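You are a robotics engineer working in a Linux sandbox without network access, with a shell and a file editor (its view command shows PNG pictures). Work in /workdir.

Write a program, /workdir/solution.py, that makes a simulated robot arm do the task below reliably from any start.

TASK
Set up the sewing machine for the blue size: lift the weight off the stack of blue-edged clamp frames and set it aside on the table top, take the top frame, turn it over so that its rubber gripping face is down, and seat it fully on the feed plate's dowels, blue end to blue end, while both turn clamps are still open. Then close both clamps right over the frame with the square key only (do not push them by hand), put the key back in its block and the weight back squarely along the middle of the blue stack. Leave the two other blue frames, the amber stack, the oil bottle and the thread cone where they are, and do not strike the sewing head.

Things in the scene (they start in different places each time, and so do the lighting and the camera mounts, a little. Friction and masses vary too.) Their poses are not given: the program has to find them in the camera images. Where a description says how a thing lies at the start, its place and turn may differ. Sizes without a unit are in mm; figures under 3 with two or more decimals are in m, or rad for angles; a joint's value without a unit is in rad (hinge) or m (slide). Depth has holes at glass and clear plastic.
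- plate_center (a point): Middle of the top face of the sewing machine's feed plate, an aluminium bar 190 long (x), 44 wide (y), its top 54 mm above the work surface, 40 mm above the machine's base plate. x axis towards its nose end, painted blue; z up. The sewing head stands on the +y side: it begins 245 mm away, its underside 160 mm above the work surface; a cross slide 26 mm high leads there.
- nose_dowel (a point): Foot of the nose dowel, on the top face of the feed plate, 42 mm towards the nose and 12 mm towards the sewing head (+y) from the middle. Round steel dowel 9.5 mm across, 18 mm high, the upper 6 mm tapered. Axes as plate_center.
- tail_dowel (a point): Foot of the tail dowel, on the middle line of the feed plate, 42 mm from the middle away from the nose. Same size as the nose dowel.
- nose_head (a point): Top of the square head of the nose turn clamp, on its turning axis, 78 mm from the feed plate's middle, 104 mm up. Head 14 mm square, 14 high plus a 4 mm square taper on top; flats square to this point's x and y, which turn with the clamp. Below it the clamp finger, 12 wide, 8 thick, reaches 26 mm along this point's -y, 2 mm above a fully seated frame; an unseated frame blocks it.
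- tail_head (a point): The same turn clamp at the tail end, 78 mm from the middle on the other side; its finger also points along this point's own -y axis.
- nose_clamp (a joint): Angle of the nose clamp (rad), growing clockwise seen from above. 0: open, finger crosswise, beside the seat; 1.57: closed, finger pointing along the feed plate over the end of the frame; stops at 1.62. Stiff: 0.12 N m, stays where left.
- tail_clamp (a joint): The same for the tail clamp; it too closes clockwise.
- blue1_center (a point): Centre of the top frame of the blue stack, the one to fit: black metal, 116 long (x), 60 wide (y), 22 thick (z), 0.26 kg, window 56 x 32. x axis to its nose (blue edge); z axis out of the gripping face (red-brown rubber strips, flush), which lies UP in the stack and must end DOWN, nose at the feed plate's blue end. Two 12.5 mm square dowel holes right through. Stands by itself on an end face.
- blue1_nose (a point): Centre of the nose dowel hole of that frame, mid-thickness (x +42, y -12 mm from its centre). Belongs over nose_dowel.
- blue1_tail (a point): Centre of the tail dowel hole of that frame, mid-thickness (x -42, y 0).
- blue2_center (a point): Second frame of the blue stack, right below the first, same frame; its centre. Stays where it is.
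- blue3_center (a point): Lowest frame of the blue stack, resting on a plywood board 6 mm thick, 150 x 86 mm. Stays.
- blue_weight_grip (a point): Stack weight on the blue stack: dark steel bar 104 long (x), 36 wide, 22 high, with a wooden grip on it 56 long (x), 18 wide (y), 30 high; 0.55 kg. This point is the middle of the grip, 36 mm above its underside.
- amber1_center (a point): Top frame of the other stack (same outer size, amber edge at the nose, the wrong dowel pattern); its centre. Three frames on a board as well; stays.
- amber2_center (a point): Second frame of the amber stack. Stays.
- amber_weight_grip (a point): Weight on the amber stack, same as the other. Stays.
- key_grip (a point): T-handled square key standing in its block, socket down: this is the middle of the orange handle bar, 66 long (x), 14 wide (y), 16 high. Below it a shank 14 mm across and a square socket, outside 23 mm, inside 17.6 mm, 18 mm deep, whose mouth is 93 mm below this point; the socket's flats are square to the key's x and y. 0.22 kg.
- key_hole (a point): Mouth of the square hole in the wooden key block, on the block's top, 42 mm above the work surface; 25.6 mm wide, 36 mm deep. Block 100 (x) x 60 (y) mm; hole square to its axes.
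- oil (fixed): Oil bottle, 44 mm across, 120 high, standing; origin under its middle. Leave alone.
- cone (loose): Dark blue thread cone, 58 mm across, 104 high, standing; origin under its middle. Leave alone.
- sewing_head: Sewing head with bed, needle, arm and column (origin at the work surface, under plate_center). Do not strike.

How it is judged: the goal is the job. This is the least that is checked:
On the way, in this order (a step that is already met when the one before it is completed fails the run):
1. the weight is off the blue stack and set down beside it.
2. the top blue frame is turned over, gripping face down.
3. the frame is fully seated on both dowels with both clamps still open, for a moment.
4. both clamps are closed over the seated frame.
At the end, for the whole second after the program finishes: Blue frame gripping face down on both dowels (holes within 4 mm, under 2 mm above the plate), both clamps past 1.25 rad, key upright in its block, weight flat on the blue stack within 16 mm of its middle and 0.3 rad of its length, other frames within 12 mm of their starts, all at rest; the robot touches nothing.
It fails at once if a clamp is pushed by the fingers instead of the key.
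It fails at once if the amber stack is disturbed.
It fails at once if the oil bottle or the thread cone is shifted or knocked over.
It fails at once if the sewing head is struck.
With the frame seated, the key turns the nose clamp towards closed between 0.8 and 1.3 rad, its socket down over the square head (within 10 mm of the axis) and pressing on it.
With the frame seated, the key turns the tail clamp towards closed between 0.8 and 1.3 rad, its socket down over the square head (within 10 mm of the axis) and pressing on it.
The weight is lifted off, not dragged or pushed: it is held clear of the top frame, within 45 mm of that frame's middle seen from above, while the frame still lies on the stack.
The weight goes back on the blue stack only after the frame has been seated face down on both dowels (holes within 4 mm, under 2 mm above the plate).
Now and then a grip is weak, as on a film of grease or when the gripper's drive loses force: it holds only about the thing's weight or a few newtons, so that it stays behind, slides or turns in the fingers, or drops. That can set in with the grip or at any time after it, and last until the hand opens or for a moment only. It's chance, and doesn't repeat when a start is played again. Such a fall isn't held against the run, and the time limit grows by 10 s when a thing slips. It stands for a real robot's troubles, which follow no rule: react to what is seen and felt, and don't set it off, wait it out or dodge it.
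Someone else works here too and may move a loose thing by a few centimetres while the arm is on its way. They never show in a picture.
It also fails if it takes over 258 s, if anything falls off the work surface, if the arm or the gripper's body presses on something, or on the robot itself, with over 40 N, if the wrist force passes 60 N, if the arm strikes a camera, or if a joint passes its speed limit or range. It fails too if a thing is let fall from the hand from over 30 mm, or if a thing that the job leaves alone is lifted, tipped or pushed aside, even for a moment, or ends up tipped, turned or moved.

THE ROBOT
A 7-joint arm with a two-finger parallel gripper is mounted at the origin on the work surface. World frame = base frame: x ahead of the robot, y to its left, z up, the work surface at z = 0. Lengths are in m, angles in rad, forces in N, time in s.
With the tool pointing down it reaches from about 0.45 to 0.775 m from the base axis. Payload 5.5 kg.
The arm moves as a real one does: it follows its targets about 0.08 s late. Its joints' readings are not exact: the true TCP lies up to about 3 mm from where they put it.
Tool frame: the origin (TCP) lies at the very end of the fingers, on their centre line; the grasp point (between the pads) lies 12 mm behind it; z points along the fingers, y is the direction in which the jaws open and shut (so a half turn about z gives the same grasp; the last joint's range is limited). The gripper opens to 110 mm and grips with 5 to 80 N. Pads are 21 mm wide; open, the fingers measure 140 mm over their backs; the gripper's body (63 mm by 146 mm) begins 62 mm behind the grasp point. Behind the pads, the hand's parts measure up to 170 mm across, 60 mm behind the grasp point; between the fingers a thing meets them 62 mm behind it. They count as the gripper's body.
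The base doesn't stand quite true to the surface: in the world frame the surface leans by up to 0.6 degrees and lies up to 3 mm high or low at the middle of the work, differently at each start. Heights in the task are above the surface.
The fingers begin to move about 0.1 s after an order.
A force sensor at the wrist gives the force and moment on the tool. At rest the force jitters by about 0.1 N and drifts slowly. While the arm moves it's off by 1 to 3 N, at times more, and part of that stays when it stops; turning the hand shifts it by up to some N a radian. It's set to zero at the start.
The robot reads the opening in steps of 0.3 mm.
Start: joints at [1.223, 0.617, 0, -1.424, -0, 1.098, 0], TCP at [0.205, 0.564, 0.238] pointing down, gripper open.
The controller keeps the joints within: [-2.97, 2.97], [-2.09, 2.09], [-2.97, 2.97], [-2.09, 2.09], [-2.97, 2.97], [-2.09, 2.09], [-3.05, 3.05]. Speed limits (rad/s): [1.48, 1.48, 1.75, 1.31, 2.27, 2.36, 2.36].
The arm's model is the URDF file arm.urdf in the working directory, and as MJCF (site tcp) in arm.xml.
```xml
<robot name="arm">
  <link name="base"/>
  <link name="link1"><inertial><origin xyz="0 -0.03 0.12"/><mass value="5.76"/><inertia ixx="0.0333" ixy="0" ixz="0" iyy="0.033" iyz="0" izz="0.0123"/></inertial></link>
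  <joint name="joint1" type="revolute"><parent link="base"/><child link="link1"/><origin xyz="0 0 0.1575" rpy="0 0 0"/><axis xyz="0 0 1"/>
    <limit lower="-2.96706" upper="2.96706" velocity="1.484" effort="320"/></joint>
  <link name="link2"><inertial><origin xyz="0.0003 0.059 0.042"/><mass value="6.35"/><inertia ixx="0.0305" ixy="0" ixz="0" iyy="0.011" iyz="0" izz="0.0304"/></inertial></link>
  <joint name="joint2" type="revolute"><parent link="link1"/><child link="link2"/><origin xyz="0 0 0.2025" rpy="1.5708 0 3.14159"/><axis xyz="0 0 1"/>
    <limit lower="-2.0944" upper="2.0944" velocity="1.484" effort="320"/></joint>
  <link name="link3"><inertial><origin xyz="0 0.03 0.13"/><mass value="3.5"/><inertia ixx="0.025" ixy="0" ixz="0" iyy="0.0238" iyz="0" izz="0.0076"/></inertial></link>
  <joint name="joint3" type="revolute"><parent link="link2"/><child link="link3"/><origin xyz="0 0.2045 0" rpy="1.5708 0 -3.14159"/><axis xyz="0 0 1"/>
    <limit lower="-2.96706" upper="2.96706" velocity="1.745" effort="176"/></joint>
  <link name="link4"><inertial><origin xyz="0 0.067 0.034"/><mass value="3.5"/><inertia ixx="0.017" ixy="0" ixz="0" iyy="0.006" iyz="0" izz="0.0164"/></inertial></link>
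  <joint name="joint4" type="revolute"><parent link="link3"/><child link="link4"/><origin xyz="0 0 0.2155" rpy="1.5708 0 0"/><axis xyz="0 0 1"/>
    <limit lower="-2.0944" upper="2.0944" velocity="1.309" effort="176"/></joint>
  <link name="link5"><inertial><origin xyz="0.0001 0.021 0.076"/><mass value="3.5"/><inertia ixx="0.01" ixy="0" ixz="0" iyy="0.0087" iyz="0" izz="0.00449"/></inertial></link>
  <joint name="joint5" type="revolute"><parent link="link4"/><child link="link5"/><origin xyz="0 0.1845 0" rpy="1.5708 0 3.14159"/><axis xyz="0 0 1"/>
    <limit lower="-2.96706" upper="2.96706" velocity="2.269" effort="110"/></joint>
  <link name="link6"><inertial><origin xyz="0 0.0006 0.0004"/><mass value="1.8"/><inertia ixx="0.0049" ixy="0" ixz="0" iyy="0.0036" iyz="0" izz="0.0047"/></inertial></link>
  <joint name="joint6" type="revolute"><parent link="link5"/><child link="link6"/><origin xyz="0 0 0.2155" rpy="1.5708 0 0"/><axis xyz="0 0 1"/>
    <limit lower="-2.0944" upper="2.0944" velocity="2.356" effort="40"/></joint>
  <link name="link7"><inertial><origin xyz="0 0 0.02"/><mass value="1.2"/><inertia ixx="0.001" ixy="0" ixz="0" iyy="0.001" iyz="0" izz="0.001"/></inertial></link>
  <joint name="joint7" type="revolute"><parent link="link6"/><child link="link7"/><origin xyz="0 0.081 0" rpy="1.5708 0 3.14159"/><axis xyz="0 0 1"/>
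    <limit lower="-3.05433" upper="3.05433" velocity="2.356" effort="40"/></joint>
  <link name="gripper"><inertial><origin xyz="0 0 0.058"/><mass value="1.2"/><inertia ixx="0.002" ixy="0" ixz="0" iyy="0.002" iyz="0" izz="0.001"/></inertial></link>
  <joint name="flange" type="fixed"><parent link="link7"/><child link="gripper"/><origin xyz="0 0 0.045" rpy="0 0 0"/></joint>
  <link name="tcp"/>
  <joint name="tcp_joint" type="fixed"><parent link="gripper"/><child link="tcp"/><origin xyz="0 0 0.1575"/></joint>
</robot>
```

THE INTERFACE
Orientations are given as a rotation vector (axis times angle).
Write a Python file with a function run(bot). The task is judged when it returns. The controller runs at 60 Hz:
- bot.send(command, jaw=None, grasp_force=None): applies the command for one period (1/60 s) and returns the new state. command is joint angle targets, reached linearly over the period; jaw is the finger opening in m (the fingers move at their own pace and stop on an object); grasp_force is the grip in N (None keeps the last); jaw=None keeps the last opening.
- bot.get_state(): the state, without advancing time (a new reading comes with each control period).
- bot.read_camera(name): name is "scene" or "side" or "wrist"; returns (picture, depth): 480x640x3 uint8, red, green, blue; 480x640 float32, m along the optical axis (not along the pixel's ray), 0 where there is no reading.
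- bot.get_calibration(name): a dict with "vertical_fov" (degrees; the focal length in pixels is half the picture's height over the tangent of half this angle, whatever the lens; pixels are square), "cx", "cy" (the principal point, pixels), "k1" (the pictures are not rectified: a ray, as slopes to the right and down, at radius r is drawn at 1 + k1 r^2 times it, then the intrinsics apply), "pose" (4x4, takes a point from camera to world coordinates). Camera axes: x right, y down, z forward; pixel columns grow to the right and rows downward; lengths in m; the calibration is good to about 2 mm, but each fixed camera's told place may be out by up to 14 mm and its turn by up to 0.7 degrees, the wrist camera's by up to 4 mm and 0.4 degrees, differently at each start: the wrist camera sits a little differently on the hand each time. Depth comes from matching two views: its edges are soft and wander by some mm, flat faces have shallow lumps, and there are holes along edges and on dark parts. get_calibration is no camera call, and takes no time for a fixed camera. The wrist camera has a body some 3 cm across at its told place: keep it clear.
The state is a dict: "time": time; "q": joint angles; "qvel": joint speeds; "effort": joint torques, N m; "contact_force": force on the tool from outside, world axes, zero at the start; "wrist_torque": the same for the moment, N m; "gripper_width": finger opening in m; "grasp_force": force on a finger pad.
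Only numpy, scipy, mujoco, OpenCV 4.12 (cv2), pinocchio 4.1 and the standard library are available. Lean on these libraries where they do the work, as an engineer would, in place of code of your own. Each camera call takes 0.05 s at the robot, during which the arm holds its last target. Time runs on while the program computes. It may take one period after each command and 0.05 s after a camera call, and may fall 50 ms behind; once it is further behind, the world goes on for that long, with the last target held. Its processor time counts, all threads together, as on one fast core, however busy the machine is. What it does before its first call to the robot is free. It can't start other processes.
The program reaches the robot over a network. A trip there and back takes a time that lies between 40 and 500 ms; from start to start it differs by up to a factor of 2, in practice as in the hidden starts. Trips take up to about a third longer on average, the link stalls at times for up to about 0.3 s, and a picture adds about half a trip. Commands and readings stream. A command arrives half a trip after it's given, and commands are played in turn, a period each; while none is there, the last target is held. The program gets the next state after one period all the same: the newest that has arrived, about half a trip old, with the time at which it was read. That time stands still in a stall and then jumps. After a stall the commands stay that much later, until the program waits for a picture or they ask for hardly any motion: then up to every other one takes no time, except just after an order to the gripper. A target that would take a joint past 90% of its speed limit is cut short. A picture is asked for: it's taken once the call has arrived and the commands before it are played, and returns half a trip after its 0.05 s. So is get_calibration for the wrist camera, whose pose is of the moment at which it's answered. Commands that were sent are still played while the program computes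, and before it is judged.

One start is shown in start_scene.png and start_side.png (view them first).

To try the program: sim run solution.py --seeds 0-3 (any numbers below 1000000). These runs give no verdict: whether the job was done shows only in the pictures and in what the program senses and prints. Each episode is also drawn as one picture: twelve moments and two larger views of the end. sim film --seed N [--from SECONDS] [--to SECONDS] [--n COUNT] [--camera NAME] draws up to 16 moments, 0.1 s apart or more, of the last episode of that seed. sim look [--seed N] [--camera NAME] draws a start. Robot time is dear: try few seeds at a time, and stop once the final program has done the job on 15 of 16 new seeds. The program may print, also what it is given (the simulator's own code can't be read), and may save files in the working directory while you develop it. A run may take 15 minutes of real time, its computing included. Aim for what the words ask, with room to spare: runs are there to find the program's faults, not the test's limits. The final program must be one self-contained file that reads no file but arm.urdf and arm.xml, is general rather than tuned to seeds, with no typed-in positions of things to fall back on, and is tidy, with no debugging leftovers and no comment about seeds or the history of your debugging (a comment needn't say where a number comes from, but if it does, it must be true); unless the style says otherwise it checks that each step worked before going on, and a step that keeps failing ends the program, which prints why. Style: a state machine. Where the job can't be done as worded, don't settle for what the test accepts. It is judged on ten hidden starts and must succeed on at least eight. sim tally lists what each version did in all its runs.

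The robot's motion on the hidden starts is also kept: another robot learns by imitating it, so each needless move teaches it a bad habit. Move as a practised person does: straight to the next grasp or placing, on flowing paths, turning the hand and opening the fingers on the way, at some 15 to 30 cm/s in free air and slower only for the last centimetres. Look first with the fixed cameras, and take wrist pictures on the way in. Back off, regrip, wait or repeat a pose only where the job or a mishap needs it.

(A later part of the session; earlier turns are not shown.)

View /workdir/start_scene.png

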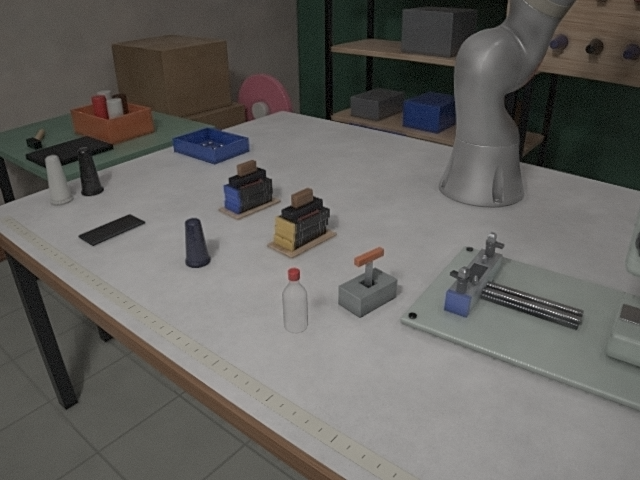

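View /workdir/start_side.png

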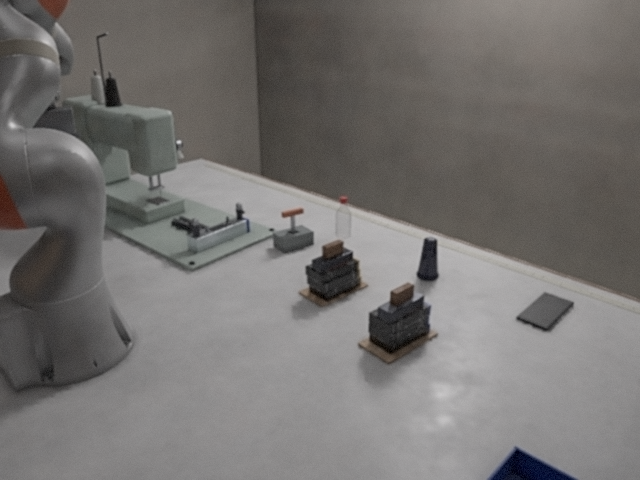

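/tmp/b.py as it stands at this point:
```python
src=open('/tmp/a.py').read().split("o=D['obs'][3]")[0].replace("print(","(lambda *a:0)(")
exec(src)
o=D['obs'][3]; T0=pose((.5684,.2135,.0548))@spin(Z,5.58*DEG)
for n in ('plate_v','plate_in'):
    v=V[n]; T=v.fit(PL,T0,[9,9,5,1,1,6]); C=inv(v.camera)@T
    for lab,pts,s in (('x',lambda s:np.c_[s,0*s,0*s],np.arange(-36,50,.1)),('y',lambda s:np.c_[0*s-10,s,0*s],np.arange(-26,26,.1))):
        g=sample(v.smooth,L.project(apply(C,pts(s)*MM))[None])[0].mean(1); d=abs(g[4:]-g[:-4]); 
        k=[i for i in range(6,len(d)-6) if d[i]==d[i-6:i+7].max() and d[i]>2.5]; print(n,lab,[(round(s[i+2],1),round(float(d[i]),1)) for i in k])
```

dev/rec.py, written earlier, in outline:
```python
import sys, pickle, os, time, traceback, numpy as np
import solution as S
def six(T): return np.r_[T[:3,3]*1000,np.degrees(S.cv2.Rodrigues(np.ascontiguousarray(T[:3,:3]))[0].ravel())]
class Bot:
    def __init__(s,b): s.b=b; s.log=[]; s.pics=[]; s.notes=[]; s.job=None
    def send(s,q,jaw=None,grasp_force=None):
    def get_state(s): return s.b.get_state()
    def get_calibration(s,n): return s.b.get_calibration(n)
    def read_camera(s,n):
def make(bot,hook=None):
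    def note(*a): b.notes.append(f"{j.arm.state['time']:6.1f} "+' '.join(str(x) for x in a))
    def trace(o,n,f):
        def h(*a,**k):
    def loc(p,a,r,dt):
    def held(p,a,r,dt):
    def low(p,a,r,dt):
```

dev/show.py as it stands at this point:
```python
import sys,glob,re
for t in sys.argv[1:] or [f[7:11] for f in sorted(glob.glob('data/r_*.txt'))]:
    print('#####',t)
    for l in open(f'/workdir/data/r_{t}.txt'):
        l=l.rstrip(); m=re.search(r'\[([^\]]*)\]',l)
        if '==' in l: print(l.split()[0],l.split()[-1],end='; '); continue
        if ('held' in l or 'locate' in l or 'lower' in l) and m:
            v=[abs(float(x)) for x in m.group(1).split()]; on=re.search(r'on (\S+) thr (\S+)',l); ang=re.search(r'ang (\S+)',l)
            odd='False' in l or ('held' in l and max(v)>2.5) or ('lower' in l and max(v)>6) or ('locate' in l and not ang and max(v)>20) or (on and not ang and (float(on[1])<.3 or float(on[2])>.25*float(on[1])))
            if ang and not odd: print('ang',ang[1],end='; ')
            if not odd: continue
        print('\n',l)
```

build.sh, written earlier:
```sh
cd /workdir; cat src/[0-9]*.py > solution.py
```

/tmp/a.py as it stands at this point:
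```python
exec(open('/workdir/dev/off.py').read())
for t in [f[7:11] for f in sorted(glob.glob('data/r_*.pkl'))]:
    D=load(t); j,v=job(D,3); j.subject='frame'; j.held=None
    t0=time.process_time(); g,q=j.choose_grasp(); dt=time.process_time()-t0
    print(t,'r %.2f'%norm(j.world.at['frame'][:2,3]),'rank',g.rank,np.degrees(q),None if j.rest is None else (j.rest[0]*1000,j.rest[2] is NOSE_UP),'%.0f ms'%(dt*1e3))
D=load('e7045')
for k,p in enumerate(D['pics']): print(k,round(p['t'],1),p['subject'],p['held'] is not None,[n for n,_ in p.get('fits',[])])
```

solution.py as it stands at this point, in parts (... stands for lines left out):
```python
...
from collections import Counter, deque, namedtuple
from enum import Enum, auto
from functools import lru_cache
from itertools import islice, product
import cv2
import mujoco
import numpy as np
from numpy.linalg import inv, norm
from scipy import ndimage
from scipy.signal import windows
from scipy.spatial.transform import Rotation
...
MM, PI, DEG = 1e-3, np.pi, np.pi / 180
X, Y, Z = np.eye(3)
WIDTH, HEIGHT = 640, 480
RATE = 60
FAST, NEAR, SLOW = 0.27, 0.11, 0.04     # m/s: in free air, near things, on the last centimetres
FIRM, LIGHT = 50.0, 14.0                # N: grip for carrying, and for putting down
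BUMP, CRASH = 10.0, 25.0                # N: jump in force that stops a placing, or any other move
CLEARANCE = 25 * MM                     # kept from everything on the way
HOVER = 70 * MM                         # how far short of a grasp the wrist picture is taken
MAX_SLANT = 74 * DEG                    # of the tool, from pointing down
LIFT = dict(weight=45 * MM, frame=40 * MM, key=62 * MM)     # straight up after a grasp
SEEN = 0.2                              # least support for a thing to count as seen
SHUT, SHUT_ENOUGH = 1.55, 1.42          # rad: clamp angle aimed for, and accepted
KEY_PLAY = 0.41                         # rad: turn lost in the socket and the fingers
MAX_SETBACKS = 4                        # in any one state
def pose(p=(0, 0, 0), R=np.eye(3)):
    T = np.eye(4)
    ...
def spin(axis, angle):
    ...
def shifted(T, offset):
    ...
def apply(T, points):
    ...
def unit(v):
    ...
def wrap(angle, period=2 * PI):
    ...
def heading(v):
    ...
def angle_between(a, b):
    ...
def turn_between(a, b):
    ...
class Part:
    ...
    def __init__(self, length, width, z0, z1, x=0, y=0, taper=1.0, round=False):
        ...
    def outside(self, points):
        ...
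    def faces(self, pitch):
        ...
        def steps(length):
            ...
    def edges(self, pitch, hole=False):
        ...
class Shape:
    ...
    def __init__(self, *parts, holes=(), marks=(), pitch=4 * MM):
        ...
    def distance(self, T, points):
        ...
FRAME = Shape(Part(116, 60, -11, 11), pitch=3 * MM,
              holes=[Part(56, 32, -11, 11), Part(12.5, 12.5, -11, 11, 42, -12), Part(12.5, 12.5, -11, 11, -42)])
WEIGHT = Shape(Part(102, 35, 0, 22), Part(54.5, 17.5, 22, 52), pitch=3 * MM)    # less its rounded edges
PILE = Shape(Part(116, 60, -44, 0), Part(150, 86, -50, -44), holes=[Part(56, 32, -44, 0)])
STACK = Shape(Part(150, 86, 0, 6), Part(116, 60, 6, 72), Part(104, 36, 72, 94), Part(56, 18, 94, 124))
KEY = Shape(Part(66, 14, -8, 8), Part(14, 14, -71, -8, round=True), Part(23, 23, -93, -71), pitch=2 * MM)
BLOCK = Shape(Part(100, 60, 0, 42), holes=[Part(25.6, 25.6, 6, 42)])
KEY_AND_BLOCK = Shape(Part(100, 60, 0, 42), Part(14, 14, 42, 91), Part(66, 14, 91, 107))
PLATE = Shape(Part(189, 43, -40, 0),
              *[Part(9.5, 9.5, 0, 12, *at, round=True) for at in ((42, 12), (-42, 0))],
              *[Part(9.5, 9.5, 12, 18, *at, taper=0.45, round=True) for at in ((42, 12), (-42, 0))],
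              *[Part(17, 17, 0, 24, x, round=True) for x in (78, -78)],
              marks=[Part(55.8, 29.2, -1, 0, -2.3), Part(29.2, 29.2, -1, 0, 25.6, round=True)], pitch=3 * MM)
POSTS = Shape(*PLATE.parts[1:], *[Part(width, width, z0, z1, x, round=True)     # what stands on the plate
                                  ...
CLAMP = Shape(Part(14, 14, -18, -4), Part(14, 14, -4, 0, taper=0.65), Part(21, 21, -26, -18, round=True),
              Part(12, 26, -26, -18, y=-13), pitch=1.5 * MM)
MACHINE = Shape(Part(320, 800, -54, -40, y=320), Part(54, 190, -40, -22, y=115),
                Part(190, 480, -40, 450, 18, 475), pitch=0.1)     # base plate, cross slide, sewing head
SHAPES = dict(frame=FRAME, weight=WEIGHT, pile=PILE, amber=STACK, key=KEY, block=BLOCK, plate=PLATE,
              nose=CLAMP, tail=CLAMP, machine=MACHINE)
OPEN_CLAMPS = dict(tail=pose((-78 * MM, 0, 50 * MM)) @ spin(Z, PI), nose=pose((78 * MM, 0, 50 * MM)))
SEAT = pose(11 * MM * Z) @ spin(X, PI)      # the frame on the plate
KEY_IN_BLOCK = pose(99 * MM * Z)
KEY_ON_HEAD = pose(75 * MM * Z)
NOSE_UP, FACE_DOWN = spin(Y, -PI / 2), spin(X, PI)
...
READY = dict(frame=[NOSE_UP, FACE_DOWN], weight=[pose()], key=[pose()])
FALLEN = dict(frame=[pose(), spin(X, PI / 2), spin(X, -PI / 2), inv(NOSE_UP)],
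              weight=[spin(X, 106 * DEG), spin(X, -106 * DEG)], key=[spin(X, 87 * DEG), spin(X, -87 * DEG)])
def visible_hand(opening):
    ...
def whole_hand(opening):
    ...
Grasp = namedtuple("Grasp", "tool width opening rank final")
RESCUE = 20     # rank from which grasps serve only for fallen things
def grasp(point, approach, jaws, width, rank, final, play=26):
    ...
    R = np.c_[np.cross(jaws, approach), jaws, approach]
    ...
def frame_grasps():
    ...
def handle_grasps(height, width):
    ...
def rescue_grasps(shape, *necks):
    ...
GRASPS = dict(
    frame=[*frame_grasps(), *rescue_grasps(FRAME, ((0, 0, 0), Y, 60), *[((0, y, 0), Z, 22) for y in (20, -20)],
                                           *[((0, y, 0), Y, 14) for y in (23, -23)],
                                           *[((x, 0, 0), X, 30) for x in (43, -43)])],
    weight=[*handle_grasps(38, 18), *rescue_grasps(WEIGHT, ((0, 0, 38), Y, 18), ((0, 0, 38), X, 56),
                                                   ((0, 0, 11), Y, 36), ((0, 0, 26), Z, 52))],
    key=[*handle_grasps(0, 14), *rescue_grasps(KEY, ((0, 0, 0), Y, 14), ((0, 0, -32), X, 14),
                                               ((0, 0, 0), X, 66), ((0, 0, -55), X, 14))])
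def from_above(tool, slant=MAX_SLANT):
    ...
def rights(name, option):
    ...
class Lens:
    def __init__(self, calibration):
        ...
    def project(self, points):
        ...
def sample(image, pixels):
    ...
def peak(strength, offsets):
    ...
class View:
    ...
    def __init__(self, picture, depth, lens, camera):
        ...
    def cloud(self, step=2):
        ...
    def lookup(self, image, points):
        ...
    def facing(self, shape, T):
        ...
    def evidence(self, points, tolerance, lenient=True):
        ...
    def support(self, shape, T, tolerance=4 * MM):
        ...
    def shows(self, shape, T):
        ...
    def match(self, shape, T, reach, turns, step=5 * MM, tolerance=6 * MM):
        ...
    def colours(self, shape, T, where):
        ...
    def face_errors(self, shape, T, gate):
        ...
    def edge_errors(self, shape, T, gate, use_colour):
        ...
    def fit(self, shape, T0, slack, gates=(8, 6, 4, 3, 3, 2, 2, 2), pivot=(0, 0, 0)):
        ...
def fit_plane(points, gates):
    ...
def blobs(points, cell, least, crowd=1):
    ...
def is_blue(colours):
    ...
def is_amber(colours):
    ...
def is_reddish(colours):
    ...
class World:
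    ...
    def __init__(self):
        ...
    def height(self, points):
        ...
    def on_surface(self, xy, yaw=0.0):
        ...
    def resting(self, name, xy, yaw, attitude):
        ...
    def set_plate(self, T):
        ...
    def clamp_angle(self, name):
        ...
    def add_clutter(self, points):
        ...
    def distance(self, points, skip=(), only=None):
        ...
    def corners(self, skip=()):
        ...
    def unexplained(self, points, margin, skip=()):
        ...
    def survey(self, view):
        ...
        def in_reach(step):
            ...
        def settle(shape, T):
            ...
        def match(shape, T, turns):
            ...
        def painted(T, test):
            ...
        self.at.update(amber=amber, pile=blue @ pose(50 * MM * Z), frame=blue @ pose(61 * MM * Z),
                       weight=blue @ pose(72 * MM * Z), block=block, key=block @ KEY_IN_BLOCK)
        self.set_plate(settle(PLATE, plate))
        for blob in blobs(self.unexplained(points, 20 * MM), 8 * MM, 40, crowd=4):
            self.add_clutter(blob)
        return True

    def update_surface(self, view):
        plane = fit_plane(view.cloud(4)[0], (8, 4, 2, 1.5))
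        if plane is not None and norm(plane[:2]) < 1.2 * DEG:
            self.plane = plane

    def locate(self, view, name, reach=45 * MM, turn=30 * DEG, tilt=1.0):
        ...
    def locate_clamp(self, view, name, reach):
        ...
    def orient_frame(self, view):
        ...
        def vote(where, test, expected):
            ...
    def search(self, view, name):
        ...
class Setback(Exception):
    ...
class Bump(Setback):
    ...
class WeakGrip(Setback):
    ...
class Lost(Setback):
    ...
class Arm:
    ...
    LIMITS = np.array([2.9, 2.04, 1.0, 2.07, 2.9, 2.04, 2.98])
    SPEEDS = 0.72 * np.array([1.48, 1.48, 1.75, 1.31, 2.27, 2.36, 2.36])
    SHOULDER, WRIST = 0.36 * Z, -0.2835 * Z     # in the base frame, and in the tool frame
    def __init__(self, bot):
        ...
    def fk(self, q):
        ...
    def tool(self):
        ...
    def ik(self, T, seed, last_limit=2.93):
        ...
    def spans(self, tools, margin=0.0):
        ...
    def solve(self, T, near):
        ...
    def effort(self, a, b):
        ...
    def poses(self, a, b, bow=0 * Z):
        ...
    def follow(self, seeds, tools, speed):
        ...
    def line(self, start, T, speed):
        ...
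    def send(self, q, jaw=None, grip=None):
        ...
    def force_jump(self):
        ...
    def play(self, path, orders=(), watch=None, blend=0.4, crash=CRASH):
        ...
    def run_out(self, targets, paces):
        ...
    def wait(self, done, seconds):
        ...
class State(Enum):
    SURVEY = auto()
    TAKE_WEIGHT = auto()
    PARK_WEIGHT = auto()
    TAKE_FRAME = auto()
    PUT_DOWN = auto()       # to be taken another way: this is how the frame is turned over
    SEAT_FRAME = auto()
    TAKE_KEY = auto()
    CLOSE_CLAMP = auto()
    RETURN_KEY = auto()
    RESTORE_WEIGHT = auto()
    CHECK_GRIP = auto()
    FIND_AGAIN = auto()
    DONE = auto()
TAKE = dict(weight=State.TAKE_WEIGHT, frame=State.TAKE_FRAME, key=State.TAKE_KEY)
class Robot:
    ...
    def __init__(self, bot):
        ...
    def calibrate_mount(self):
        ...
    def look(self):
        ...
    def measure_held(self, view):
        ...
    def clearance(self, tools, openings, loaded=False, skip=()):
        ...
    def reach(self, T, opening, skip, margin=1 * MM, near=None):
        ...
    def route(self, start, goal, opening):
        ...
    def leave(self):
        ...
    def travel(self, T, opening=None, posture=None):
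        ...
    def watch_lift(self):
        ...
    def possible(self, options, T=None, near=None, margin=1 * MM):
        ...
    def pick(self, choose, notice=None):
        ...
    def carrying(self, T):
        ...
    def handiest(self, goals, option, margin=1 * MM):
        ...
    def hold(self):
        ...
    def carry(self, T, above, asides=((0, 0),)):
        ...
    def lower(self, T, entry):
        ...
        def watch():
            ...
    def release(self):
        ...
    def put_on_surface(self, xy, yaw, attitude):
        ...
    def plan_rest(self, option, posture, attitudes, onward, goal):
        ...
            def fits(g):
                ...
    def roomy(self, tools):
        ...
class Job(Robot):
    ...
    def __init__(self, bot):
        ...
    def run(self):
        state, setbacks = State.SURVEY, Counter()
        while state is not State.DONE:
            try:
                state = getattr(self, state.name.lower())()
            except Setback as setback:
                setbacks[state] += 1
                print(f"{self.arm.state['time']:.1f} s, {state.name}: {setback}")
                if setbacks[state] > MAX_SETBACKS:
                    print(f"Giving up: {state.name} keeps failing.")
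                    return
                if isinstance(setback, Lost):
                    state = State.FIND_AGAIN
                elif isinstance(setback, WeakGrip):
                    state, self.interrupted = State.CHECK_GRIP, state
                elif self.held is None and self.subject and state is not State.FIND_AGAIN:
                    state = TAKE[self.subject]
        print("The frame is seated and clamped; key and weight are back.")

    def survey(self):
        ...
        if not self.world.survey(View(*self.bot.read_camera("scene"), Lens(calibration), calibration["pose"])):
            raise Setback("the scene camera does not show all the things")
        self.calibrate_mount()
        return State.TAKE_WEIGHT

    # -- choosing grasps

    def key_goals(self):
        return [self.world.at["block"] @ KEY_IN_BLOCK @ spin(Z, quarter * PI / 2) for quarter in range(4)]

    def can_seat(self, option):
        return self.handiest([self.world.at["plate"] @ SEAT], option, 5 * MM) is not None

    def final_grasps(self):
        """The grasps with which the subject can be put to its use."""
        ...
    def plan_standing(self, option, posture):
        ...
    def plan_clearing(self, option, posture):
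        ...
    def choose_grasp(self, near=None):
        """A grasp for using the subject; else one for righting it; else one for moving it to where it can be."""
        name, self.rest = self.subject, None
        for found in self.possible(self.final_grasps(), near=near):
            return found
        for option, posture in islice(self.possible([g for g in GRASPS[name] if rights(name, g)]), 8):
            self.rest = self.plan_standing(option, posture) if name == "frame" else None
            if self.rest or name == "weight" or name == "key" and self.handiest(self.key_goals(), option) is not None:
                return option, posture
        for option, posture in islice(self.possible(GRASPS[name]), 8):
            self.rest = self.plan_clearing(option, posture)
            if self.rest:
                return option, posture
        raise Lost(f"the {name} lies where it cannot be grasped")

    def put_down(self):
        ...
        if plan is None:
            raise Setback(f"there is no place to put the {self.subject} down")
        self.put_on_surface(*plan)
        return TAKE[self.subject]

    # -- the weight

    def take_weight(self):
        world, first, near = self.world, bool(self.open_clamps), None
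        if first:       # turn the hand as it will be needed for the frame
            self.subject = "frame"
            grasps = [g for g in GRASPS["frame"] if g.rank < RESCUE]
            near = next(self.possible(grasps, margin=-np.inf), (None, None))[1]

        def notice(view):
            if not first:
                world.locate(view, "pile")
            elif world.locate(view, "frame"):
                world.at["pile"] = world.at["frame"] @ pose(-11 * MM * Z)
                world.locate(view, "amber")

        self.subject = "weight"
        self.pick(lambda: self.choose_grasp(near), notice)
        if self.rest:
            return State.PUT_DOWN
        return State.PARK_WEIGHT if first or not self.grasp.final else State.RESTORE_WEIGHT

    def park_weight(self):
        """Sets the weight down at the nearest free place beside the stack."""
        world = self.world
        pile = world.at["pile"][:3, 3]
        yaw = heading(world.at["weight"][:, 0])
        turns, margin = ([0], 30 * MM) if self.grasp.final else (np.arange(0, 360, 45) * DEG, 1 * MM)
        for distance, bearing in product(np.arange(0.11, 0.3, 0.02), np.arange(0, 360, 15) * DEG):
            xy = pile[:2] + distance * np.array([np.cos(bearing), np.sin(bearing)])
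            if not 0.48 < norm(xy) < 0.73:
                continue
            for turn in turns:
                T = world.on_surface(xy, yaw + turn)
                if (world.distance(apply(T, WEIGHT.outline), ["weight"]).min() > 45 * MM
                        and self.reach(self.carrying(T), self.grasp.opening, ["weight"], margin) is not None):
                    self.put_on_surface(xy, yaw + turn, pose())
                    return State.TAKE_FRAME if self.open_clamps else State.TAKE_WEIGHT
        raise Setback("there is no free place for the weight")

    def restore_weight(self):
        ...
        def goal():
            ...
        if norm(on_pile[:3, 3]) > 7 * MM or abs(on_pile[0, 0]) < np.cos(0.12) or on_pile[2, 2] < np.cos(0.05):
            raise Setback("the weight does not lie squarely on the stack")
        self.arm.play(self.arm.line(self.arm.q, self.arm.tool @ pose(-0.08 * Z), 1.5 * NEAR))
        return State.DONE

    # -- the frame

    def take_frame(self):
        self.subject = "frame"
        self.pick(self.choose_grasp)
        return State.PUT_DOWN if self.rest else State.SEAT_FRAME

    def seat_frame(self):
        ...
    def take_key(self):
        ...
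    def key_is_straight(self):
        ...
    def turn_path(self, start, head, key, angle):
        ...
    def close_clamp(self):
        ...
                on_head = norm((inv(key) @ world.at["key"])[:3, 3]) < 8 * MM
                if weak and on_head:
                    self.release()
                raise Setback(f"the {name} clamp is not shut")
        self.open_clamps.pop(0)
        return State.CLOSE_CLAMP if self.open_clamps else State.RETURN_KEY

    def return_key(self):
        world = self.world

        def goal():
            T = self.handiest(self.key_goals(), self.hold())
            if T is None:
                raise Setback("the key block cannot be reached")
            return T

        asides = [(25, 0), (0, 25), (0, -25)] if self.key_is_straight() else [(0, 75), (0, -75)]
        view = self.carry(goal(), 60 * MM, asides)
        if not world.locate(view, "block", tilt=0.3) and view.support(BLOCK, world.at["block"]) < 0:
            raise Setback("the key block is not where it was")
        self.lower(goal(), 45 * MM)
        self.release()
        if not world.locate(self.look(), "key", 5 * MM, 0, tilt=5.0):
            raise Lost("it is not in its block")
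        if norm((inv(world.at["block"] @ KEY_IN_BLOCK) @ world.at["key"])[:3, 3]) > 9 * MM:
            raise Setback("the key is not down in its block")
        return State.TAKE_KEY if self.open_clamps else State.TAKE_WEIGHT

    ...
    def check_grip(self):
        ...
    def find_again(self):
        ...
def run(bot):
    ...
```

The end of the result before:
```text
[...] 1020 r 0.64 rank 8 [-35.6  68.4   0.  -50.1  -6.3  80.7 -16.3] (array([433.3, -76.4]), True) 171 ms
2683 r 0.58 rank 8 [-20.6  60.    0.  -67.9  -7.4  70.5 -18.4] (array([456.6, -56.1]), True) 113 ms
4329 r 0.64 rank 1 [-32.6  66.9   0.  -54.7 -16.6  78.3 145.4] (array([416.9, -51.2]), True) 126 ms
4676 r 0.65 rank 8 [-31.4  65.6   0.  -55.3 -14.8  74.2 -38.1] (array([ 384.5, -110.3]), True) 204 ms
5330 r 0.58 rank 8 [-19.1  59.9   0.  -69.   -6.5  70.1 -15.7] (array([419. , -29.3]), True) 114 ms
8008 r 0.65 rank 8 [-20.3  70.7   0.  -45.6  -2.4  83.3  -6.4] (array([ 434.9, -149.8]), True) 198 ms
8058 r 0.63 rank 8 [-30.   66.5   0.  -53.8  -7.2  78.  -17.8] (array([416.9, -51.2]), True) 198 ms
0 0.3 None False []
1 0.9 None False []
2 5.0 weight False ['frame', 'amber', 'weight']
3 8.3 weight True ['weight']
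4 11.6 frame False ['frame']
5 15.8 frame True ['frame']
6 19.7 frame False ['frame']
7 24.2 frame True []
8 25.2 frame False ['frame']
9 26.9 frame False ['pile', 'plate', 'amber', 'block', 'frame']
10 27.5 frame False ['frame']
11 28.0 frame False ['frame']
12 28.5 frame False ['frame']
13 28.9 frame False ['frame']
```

```bash
cd /workdir && sed -i 's/job(D,3)/job(D,4,D["pics"][3]["i"]+70)/; /^D=load/,$d' /tmp/a.py && python3 /tmp/a.py; cat > /tmp/b.py <<'E'
exec(open('/workdir/dev/off.py').read())
D=load('e7045'); j,v=job(D,10); j.subject='frame'; j.held=None
print(six(j.world.at['frame']), six(inv(j.world.at['plate'])@j.world.at['frame']))
print([(g.rank,g.width) for g,q in j.possible(GRASPS['frame'])][:20])
try:
    t=time.process_time(); g,q=j.choose_grasp(); print(g.rank,g.width,j.rest,time.process_time()-t)
except Setback as e: print(e)
sheet(D,[9,10],cols=2)
E
python3 /tmp/b.py
```

View /workdir/pics/m.png

```text
0771 r 0.65 rank 1 [-15.1  72.9  -8.8 -42.5   0.4  88.1 160.4] (array([396.1,  55.7]), True) 74 ms
1020 r 0.64 rank 0 [-31.5  75.2 -10.3 -39.6   0.3  94.1 160.4] (array([436.7, -53.6]), True) 104 ms
2683 r 0.58 rank 0 [-17.3  65.2  -4.8 -60.4  -6.1  82.2 160.4] (array([455.5,  64. ]), True) 71 ms
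4329 r 0.64 rank 0 [-31.8  69.6   0.  -50.9 -19.1  83.7 146.1] (array([413.6, -72.9]), True) 75 ms
4676 r 0.65 rank 0 [-29.9  70.5   0.  -48.2 -20.3  84.7 143.6] (array([413.6, -72.9]), True) 68 ms
5330 r 0.58 rank 0 [-13.2  65.4 -10.2 -61.5  -0.2  81.8 160.4] (array([419. , -29.3]), True) 179 ms
8008 r 0.65 rank 1 [ -7.6  78.5 -40.6 -40.1  33.9  94.1 160.4] (array([ 434.9, -149.8]), True) 162 ms
8058 r 0.63 rank 0 [-27.1  72.6  -5.9 -44.2  -4.7  90.9 160.4] (array([ 397.1, -136.7]), True) 155 ms
[ 499.4  108.    11.6 -178.9  -19.    -0.2] [  16.  -122.1  -45.2 -178.7  -13.4   -0. ]
[(24, 0.014), (24, 0.014), (25, 0.014), (25, 0.014), (25, 0.014), (25, 0.014), (25, 0.014), (25, 0.014), (26, 0.014), (26, 0.014), (26, 0.03), (26, 0.014), (26, 0.014), (26, 0.03), (27, 0.03), (27, 0.03), (27, 0.03), (27, 0.03), (28, 0.03), (28, 0.03)]
24 0.014 (array([0.5, 0. ]), np.float64(-1.1344640137963142), array([[ 1.,  0.,  0.,  0.],
       [ 0., -1., -0.,  0.],
       [ 0.,  0., -1.,  0.],
       [ 0.,  0.,  0.,  1.]])) 0.08232590000000028
```

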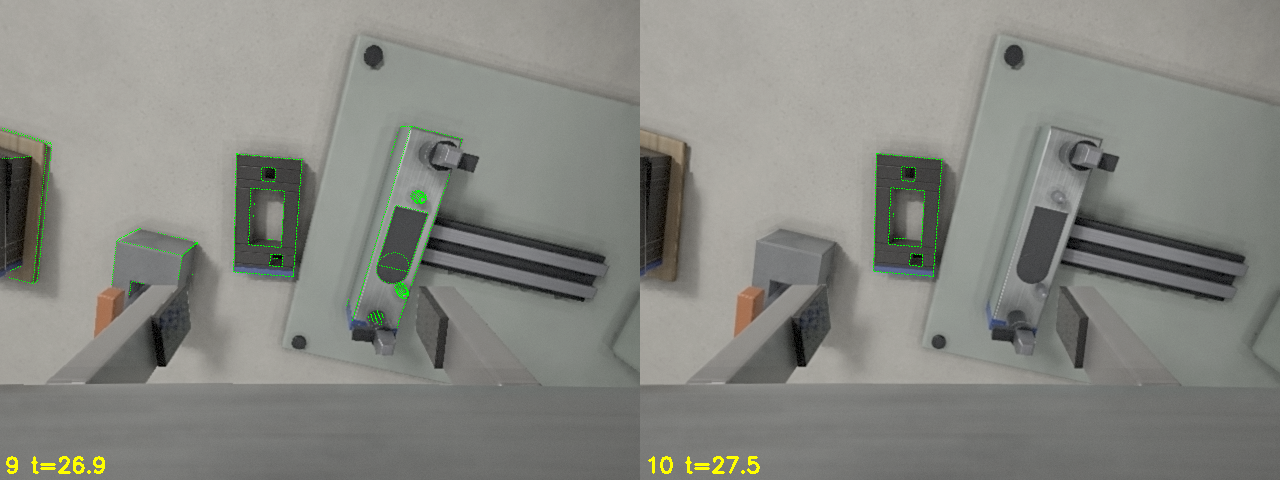

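```bash
cd /workdir && python3 - <<'E'
exec(open('/workdir/dev/ed.py').read())
sub('60','''    def key_goals(self):
        return [self.world.at["block"] @ KEY_IN_BLOCK @ spin(Z, quarter * PI / 2) for quarter in range(4)]
''','''    def key_goals(self, option):
        """The key in its block: its handle as it was found, or from an awkward grasp also crosswise."""
        quarters = range(0, 4, 2 if option.final else 1)
        return [self.world.at["block"] @ KEY_IN_BLOCK @ spin(Z, quarter * PI / 2) for quarter in quarters]
''')
sub('60','''            if self.rest or name == "weight" or name == "key" and self.handiest(self.key_goals(), option) is not None:
''','''            goes_back = name == "key" and self.handiest(self.key_goals(option), option) is not None
            if self.rest or goes_back or name == "weight":
''')
sub('60','self.handiest(self.key_goals(), self.hold())','self.handiest(self.key_goals(self.grasp), self.hold())')
E
bash dev/build.sh; cat > /tmp/a.py <<'E'
exec(open('/workdir/dev/off.py').read())
ims=[]
for t in [f[7:11] for f in sorted(glob.glob('data/r_*.pkl'))]:
    D=load(t); j,v=job(D,4); w=j.world
    im=np.full((500,450,3),255,np.uint8); px=lambda p:np.int32(np.c_[225-p[:,1]*400,480-p[:,0]*500*0.8-60])
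    for n,T in w.at.items():
        for part in w.shapes[n].parts: cv2.polylines(im,[px(apply(T,part.low))],True,(0,0,255) if 'clut' in n else (0,0,0))
    P=np.array([j.arm.fk(l[0])[:3,3] for l in D['log'][::5]]); cv2.polylines(im,[px(P)],False,(255,0,0))
    tools=np.array([j.arm.fk(l[0]) for l in D['log'][::10]])
    print(t,[ '%s %.0f'%(n,1e3*j.clearance(tools,[.08],skip=[m for m in w.at if m!=n]).min()) for n in w.clutter], 'min dist', ['%.0f'%(1e3*w.distance(apply(pose(),(whole_hand(.08).outline@tools[:,:3,:3].transpose(0,2,1)+tools[:,None,:3,3])),only=[n]).min()) for n in w.clutter])
    cv2.putText(im,t,(5,20),0,.7,(0,0,0)); ims.append(im)
cv2.imwrite('pics/m.png',np.vstack([np.hstack(ims[:4]),np.hstack(ims[4:8])]))
E
python3 /tmp/a.py
```

View /workdir/pics/m.png

```text
0771 ['clutter 0 3', 'clutter 1 3', 'clutter 2 3', 'clutter 3 3'] min dist ['32', '460', '30', 'inf']
1020 ['clutter 0 26', 'clutter 1 26', 'clutter 2 20', 'clutter 3 26'] min dist ['125', '207', '20', '322']
2683 ['clutter 0 26', 'clutter 1 26', 'clutter 2 26', 'clutter 3 26'] min dist ['95', 'inf', '55', 'inf']
4329 ['clutter 0 26', 'clutter 1 26', 'clutter 2 26', 'clutter 3 26'] min dist ['112', '206', '87', '348']
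4676 ['clutter 0 25', 'clutter 1 25', 'clutter 2 25', 'clutter 3 25'] min dist ['107', '199', '112', '342']
5330 ['clutter 0 27', 'clutter 1 27', 'clutter 2 27', 'clutter 3 27'] min dist ['89', 'inf', '71', 'inf']
8008 ['clutter 0 3', 'clutter 1 3', 'clutter 2 3', 'clutter 3 3'] min dist ['70', '432', '48', 'inf']
8058 ['clutter 0 26', 'clutter 1 26', 'clutter 2 26', 'clutter 3 26'] min dist ['87', '262', '39', '420']
```

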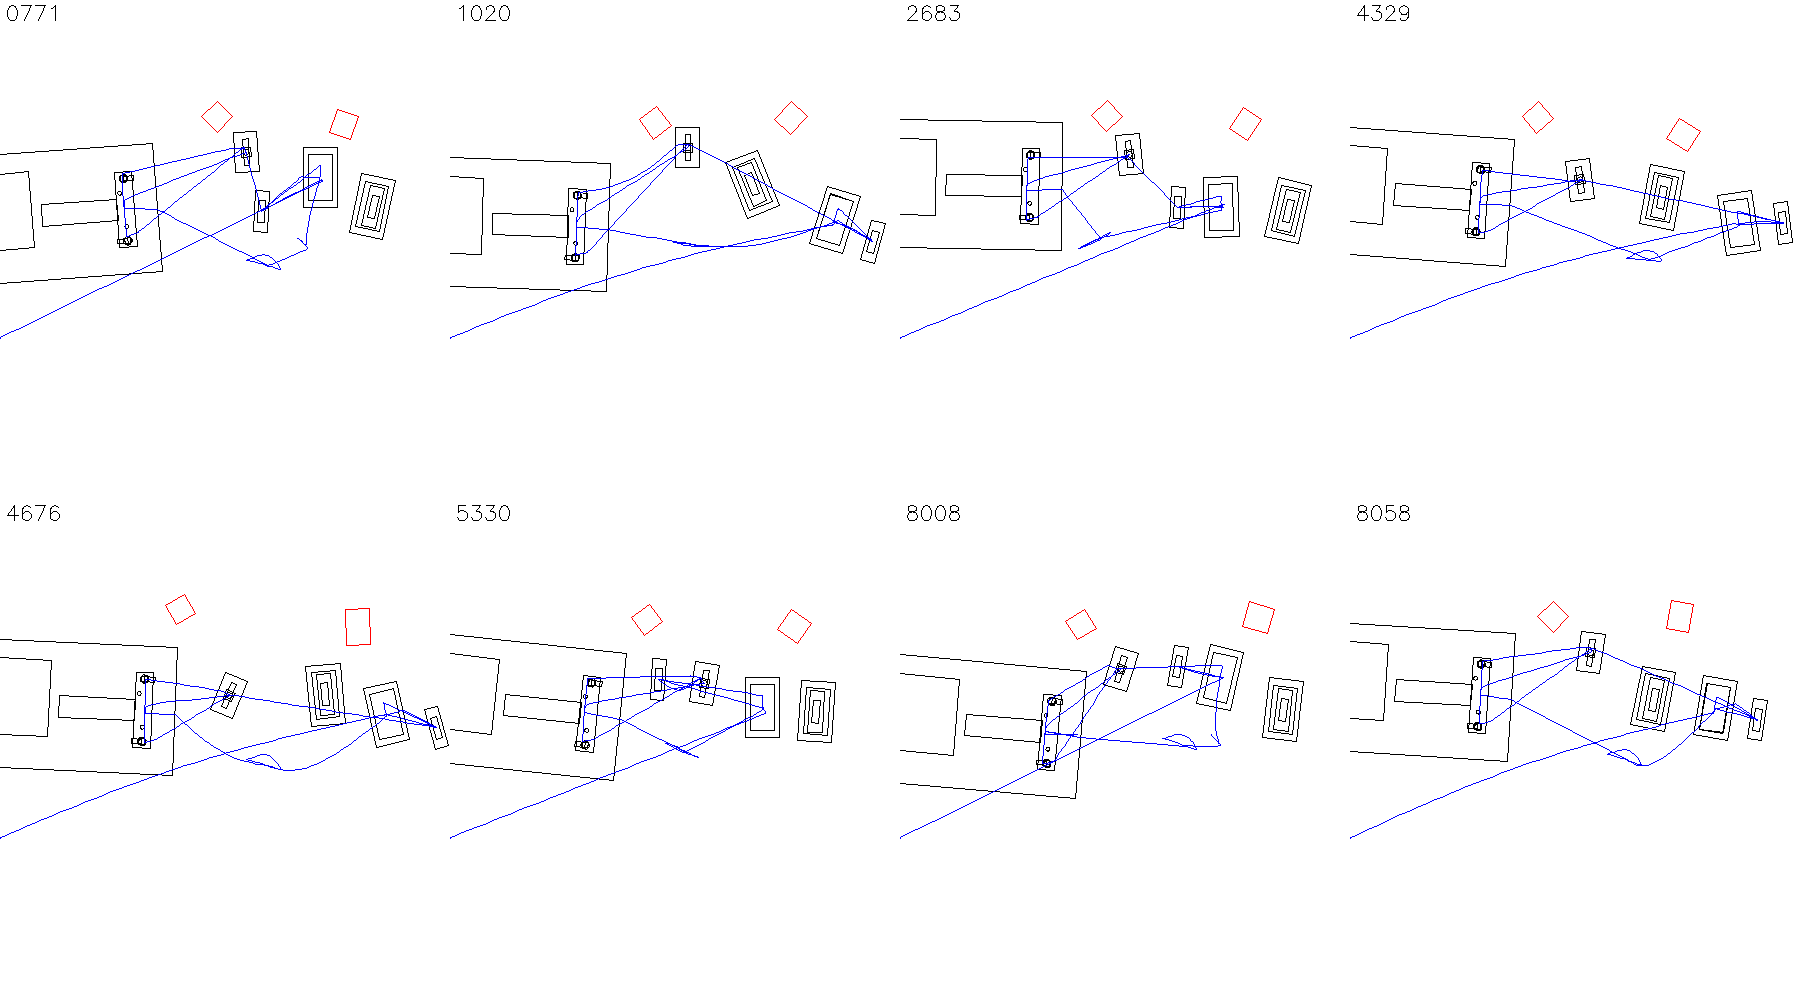

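```bash
cd /workdir && python3 - <<'E'
exec(open('/workdir/dev/ed.py').read())
sub('40','''    def update_surface(self, view):''','''    def refine_survey(self, view):
        """Measures the blue stack from close by, and takes the fixed camera's error out of everything else."""
        surveyed = self.at["frame"]
        if self.locate(view, "frame"):
            frame = self.at["frame"]
            self.at = {name: shifted(T, (frame - surveyed)[:3, 3]) for name, T in self.at.items()}
            self.at.update(frame=frame, pile=frame @ pose(-11 * MM * Z))
            self.locate(view, "amber")

    def update_surface(self, view):''')
between('60','        def notice(view):\n            if not first','        if self.rest:\n            return State.PUT_DOWN\n        return State.PARK','''        self.subject = "weight"
        self.pick(lambda: self.choose_grasp(near),
                  world.refine_survey if first else lambda view: world.locate(view, "pile"))
''')
E
bash dev/build.sh; sed -n '/def take_weight/,/def park_weight/p' solution.py
cat > dev/move.py <<'E'
# development only: offsets the believed pose of a thing before a state, as if someone had moved the thing
import sys; sys.path.insert(0,'/workdir/dev')
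import rec, numpy as np
S=rec.S
def run(bot):
    rng=np.random.default_rng(int(bot.get_calibration('scene')['pose'][0,3]*1e6%1e4))
    def hook(j,b,note):
        count={}
        for state,nth,names in (('take_frame',2,['frame']),('take_key',1,['key','block']),('return_key',1,['block']),('take_weight',2,['weight'])):
            def wrap(f,state=state,nth=nth,names=names):
                def g():
                    count[state]=count.get(state,0)+1
                    if count[state]==nth:
                        a=rng.uniform(0,6.28); d=rng.uniform(.03,.05)*np.array([np.cos(a),np.sin(a),0]); t=rng.uniform(-.3,.3)
                        if state=='take_frame': d*=.8
                        for n in names:
                            T=j.world.at[n]; j.world.at[n]=S.pose(T[:3,3]+d,S.spin(S.Z,t)[:3,:3]@T[:3,:3])
                        note('MOVED',names,d*1e3,round(np.degrees(t)))
                    return f()
                return g
            setattr(j,state,wrap(getattr(j,state)))
    rec.make(bot,hook)
E
mkdir -p old && mv data/r_* old/; sim run dev/move.py --seeds 11,14,15 2>&1 | tail -30 ; python3 dev/show.py
```

```text
    def take_weight(self):
        world, first, near = self.world, bool(self.open_clamps), None
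        if first:       # turn the hand as it will be needed for the frame
            self.subject = "frame"
            grasps = [g for g in GRASPS["frame"] if g.rank < RESCUE]
            near = next(self.possible(grasps, margin=-np.inf), (None, None))[1]

        self.subject = "weight"
        self.pick(lambda: self.choose_grasp(near),
                  world.refine_survey if first else lambda view: world.locate(view, "pile"))
        if self.rest:
            return State.PUT_DOWN
        return State.PARK_WEIGHT if first or not self.grasp.final else State.RESTORE_WEIGHT

    def park_weight(self):
    7.1 s, PARK_WEIGHT: there is no free place for the weight
    7.1 s, PARK_WEIGHT: there is no free place for the weight
    7.1 s, PARK_WEIGHT: there is no free place for the weight
    7.1 s, PARK_WEIGHT: there is no free place for the weight
    Giving up: PARK_WEIGHT keeps failing.
    tag 8008
seed 14: ran (8.23 s, 0.78 s of it while the program computed)
  peaks (forces smoothed over 0.04 s; joint_speed as a share of its limit): {'wrist_N': 2.61, 'joint_speed': 0.51}
  printed:
    6.6 s, PARK_WEIGHT: there is no free place for the weight
    6.6 s, PARK_WEIGHT: there is no free place for the weight
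    6.6 s, PARK_WEIGHT: there is no free place for the weight
    6.6 s, PARK_WEIGHT: there is no free place for the weight
    6.6 s, PARK_WEIGHT: there is no free place for the weight
    Giving up: PARK_WEIGHT keeps failing.
    tag 0771
seed 15: ran (8.5 s, 1.16 s of it while the program computed)
  peaks (forces smoothed over 0.04 s; joint_speed as a share of its limit): {'wrist_N': 5.6, 'joint_speed': 0.47}
  printed:
    6.8 s, PARK_WEIGHT: there is no free place for the weight
    6.8 s, PARK_WEIGHT: there is no free place for the weight
    6.8 s, PARK_WEIGHT: there is no free place for the weight
    6.8 s, PARK_WEIGHT: there is no free place for the weight
    6.8 s, PARK_WEIGHT: there is no free place for the weight
    Giving up: PARK_WEIGHT keeps failing.
    tag 5330
seed 11 drawn, picture: /workdir/pics/film_48_11.png
seed 14 drawn, picture: /workdir/pics/film_48_14.png
seed 15 drawn, picture: /workdir/pics/film_48_15.png
3 run
##### 0771
0.0 SURVEY; 0.0 TAKE_WEIGHT; 6.6 PARK_WEIGHT; 6.6 PARK_WEIGHT; 6.6 PARK_WEIGHT; 6.6 PARK_WEIGHT; 6.6 PARK_WEIGHT; 
 low grip: []
##### 5330
0.0 SURVEY; 0.0 TAKE_WEIGHT; 6.8 PARK_WEIGHT; 6.8 PARK_WEIGHT; 6.8 PARK_WEIGHT; 6.8 PARK_WEIGHT; 6.8 PARK_WEIGHT; 
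 low grip: []
##### 8008
0.0 SURVEY; 0.0 TAKE_WEIGHT; 7.1 PARK_WEIGHT; 7.1 PARK_WEIGHT; 7.1 PARK_WEIGHT; 7.1 PARK_WEIGHT; 7.1 PARK_WEIGHT; 
 low grip: []
```

```bash
cd /workdir && python3 - <<'E'
exec(open('/workdir/dev/ed.py').read())
sub('60','([0], 30 * MM) if self.grasp.final','([0], 22 * MM) if self.grasp.final')
E
bash dev/build.sh
cat > /tmp/lay.py <<'E'
exec(open('/workdir/dev/off.py').read())
L=[]
for f in sorted(glob.glob('old/r_*.pkl'))+sorted(glob.glob('keep/r_d*.pkl')):
    D=pickle.load(open(f,'rb')); s=D['pics'][0]; w=World(); assert w.survey(View(s['im'],s['d'],Lens(s['cal']),s['cal']['pose']))
    L.append(w); 
    print(f[-8:-4],*[f"{n} {w.at[n][:2,3]*1e3} {np.degrees(heading(w.at[n][:,0])):.0f}" for n in ('frame','amber','block','plate')],[(w.at[n][:2,3]*1e3).round().tolist() for n in w.clutter])
for f in sorted(glob.glob('data/s0_*')):
    D=pickle.load(open(f,'rb')); print(D.keys()); break
pickle.dump(L,open('dev/layouts.pkl','wb'))
E
python3 /tmp/lay.py; cat /tmp/s.py
```

```text
0771 frame [ 597.5 -243.4] 1 amber [ 524.  -379.3] -13 block [669.6 -52.9] 3 plate [525.8 248.3] 4 [[739.0, -298.0], [259.0, -791.0], [758.0, 20.0], [171.0, -869.0]]
1020 frame [ 487.9 -394.6] -20 amber [ 581.2 -189.7] 22 block [680.9 -32.1] -0 plate [483.7 246.6] -2 [[756.0, -290.0], [267.0, -776.0], [743.0, 49.0], [167.0, -861.0]]
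2683 frame [ 540.  -247.7] 1 amber [ 528.6 -415.7] -13 block [664.1 -10.9] 6 plate [584.1 237.3] -1 [[740.0, -302.0], [280.0, -785.0], [760.0, 45.0], [186.0, -870.0]]
4329 frame [ 490.6 -399.7] 9 amber [ 553.6 -210.7] -11 block [600.6 -12.4] 7 plate [548.5 241.4] -4 [[713.0, -271.0], [267.0, -777.0], [756.0, 93.0], [171.0, -859.0]]
4676 frame [ 512.5 -397.8] 17 amber [ 562.9 -246.3] 4 block [561.2 -10.7] -22 plate [524.1 204.6] -3 [[733.0, -332.0], [275.0, -775.0], [777.0, 112.0], [174.0, -859.0]]
5330 frame [ 516.5 -227. ] -3 amber [ 503.2 -359.4] 0 block [591.1 -73.3] -9 plate [515.6 216.5] -6 [[734.0, -299.0], [250.0, -790.0], [751.0, 70.0], [158.0, -869.0]]
8008 frame [ 605.9 -246. ] -11 amber [ 527.7 -402.4] -5 block [627.1  10.4] -17 plate [469.  189.2] -5 [[756.0, -333.0], [272.0, -787.0], [738.0, 110.0], [182.0, -871.0]]
8058 frame [ 517. -346.] -9 amber [ 544.6 -190.8] -11 block [668.7 -39.4] -8 plate [561.7 238.9] -3 [[758.0, -262.0], [265.0, -777.0], [758.0, 54.0], [164.0, -880.0]]
3765 frame [ 530.6 -225.2] 16 amber [ 494.6 -434.2] -9 block [663.9  24.6] 10 plate [541.3 243.8] 4 [[726.0, -304.0], [267.0, -780.0], [769.0, 91.0], [166.0, -873.0]]
5096 frame [ 643.8 -193.9] -0 amber [ 559.9 -385.2] 34 block [691.4 -43.8] 16 plate [500.7 243.6] -1 [[722.0, -303.0], [274.0, -788.0], [834.0, -1.0], [192.0, -876.0]]
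6425 frame [ 483.5 -375.1] 6 amber [ 545.4 -189.8] -19 block [698.3 -18.3] -3 plate [534.2 220.7] -4 [[746.0, -276.0], [259.0, -781.0], [732.0, 82.0], [164.0, -865.0]]
7045 frame [ 572.2 -156.6] -0 amber [ 471.7 -398.8] -21 block [606.1  12.9] 1 plate [482.3 227.7] 4 [[765.0, -313.0], [274.0, -782.0], [820.0, 84.0], [173.0, -873.0]]
dict_keys(['scene', 'side', 'wrist', 'state'])
exec(open('/workdir/dev/off.py').read())
for f in sorted(glob.glob('data/s0_*')):
    D=pickle.load(open(f,'rb'))
    im,d,c=D['scene']; w=World(); t=time.time(); v=View(im,d,Lens(c),c['pose']); ok=w.survey(v); print(f,ok,round(time.time()-t,2),end='')
    if ok: print('   ',*[f"{k} {T[:2,3]*1e3} {heading(T[:,0])/DEG:.0f}"+f" s{v.support(w.shapes[k],T,.013):.2f}" for k,T in w.at.items() if k in('pile','amber','block','plate')],len(w.clutter),sep=' | ')
```

```bash
cd /workdir && cat > dev/dry.py <<'E'
# kinematic dry run with perfect perception over random layouts
exec(open('/workdir/dev/off.py').read())
import io, contextlib, solution as S
D0=load('d5096')
class Bot:
    def __init__(s): s.q=np.array([1.223,.617,0,-1.424,0,1.098,0]); s.t=0; s.w=.11; s.f=0; s.job=None; s.Q=[]; s.W=[]
    def get_state(s): return dict(time=s.t,q=s.q,gripper_width=s.w,grasp_force=s.f,contact_force=np.zeros(3))
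    def get_calibration(s,n): return dict(D0['cal'],pose=Arm(s).tool@D0['mount'])
    def send(s,q,jaw=None,grasp_force=None):
        s.q=np.array(q); s.t+=1/60; s.Q.append(s.q)
        if jaw is not None: s.w,s.f=(s.job.grasp.width,grasp_force) if grasp_force else (jaw,0)
        elif grasp_force: s.f=grasp_force
        return s.get_state()
class V:
    def cloud(s,k): return np.zeros((0,3)),None
def layout(seed):
    r=np.random.default_rng(seed); U=r.uniform
    while True:
        w=World(); P=lambda x,y,a: w.on_surface(np.array([U(*x),U(*y)]),U(-a,a)*DEG)
        a,b=P((.50,.66),(-.26,-.15),32),P((.47,.57),(-.44,-.33),32)
        if r.random()<.5: a,b=b,a
        block=P((.55,.71),(-.08,.03),28); plate=P((.46,.59),(.185,.25),7)@pose(54*MM*Z)
        w.at.update(amber=b,pile=a@pose(50*MM*Z),frame=a@pose(61*MM*Z),weight=a@pose(72*MM*Z),block=block,key=block@KEY_IN_BLOCK); w.set_plate(plate)
        for x,y,h,d in (((.71,.77),(-.34,-.26),.104,.027),((.73,.83),(0,.115),.12,.022)):
            c=P(x,y,45); w.add_clutter(apply(c,np.array([[i*d,k*d,h] for i in(-1,1) for k in(-1,1)])))
        gap=lambda n,o: w.distance(apply(w.at[n],w.shapes[n].outline),only=o).min()
        if norm(a[:2,3])<.68 and gap('pile',['amber'])>.035 and gap('block',['pile','amber','machine'])>.04 and min(gap(c,['pile','amber','block']) for c in w.clutter)>.02: return w
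def dry(seed):
    b=Bot(); j=Job(b); b.job=j; w=j.world=layout(seed); states=[]; ranks=[]
    j.survey=lambda: State.TAKE_WEIGHT
    def look():
        b.t+=.4
        if j.held is not None: w.at[j.subject]=j.arm.tool@j.held
        return V()
    j.look=look; w.locate=lambda *a,**k: True; w.orient_frame=lambda v:None
    def lc(v,n,reach):
        if reach==0: w.at[n]=w.at[n]@spin(Z,-1.55+w.clamp_angle(n))
        return True
    w.locate_clamp=lc
    for st in State:
        if st.name!='DONE':
            def wrap_(f,st=st):
                def g():
                    states.append(st.name)
                    if len(states)>30: raise RuntimeError('loop')
                    r=f()
                    if st.name.startswith('TAKE'): ranks.append(j.grasp.rank)
                    return r
                return g
            setattr(j,st.name.lower(),wrap_(getattr(j,st.name.lower())))
    out=io.StringIO(); t=time.process_time()
    with contextlib.redirect_stdout(out):
        try: j.run()
        except Exception as e: print('EXC',repr(e))
    Q=np.array(b.Q)
    return seed,len(states),ranks,round(b.t,1),round(time.process_time()-t,1),round(np.degrees(abs(Q[:,2]).max())),round(float((abs(np.diff(Q,axis=0))*60/(Arm.SPEEDS/.72)).max()),2),out.getvalue().replace('The frame is seated and clamped; key and weight are back.\n','')[:260]
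if __name__=='__main__':
    from multiprocessing import Pool
    a,b=map(int,sys.argv[1:3]); R=Pool(4).map(dry,range(a,b))
    for r in R:
        if r[1]!=13 or r[-1] or max(r[2])>=RESCUE: print(r)
    print(Counter(tuple(r[2]) for r in R)); print('time',np.percentile([r[3] for r in R],[0,50,100]),'cpu',np.percentile([r[4] for r in R],[50,100]),'swivel',np.percentile([r[5] for r in R],[50,90,100]),'speed',max(r[6] for r in R))
E
OMP_NUM_THREADS=1 timeout 1500 python3 dev/dry.py 0 120
```

```text
(103, 7, [0], 5.1, 0.3, 19, 0.5, '5.1 s, PARK_WEIGHT: there is no free place for the weight\n5.1 s, PARK_WEIGHT: there is no free place for the weight\n5.1 s, PARK_WEIGHT: there is no free place for the weight\n5.1 s, PARK_WEIGHT: there is no free place for the weight\n5.1 s, PARK_WEIGHT: there is')
Counter({(0, 0, 0, 0, 0): 95, (0, 1, 0, 0, 0): 17, (0, 8, 0, 0, 0): 5, (0, 0, 6, 0, 0): 1, (0,): 1, (0, 8, 6, 0, 0): 1})
time [ 5.1 51.6 55.4] cpu [0.7 1.2] swivel [34. 47. 56.] speed 0.72
```

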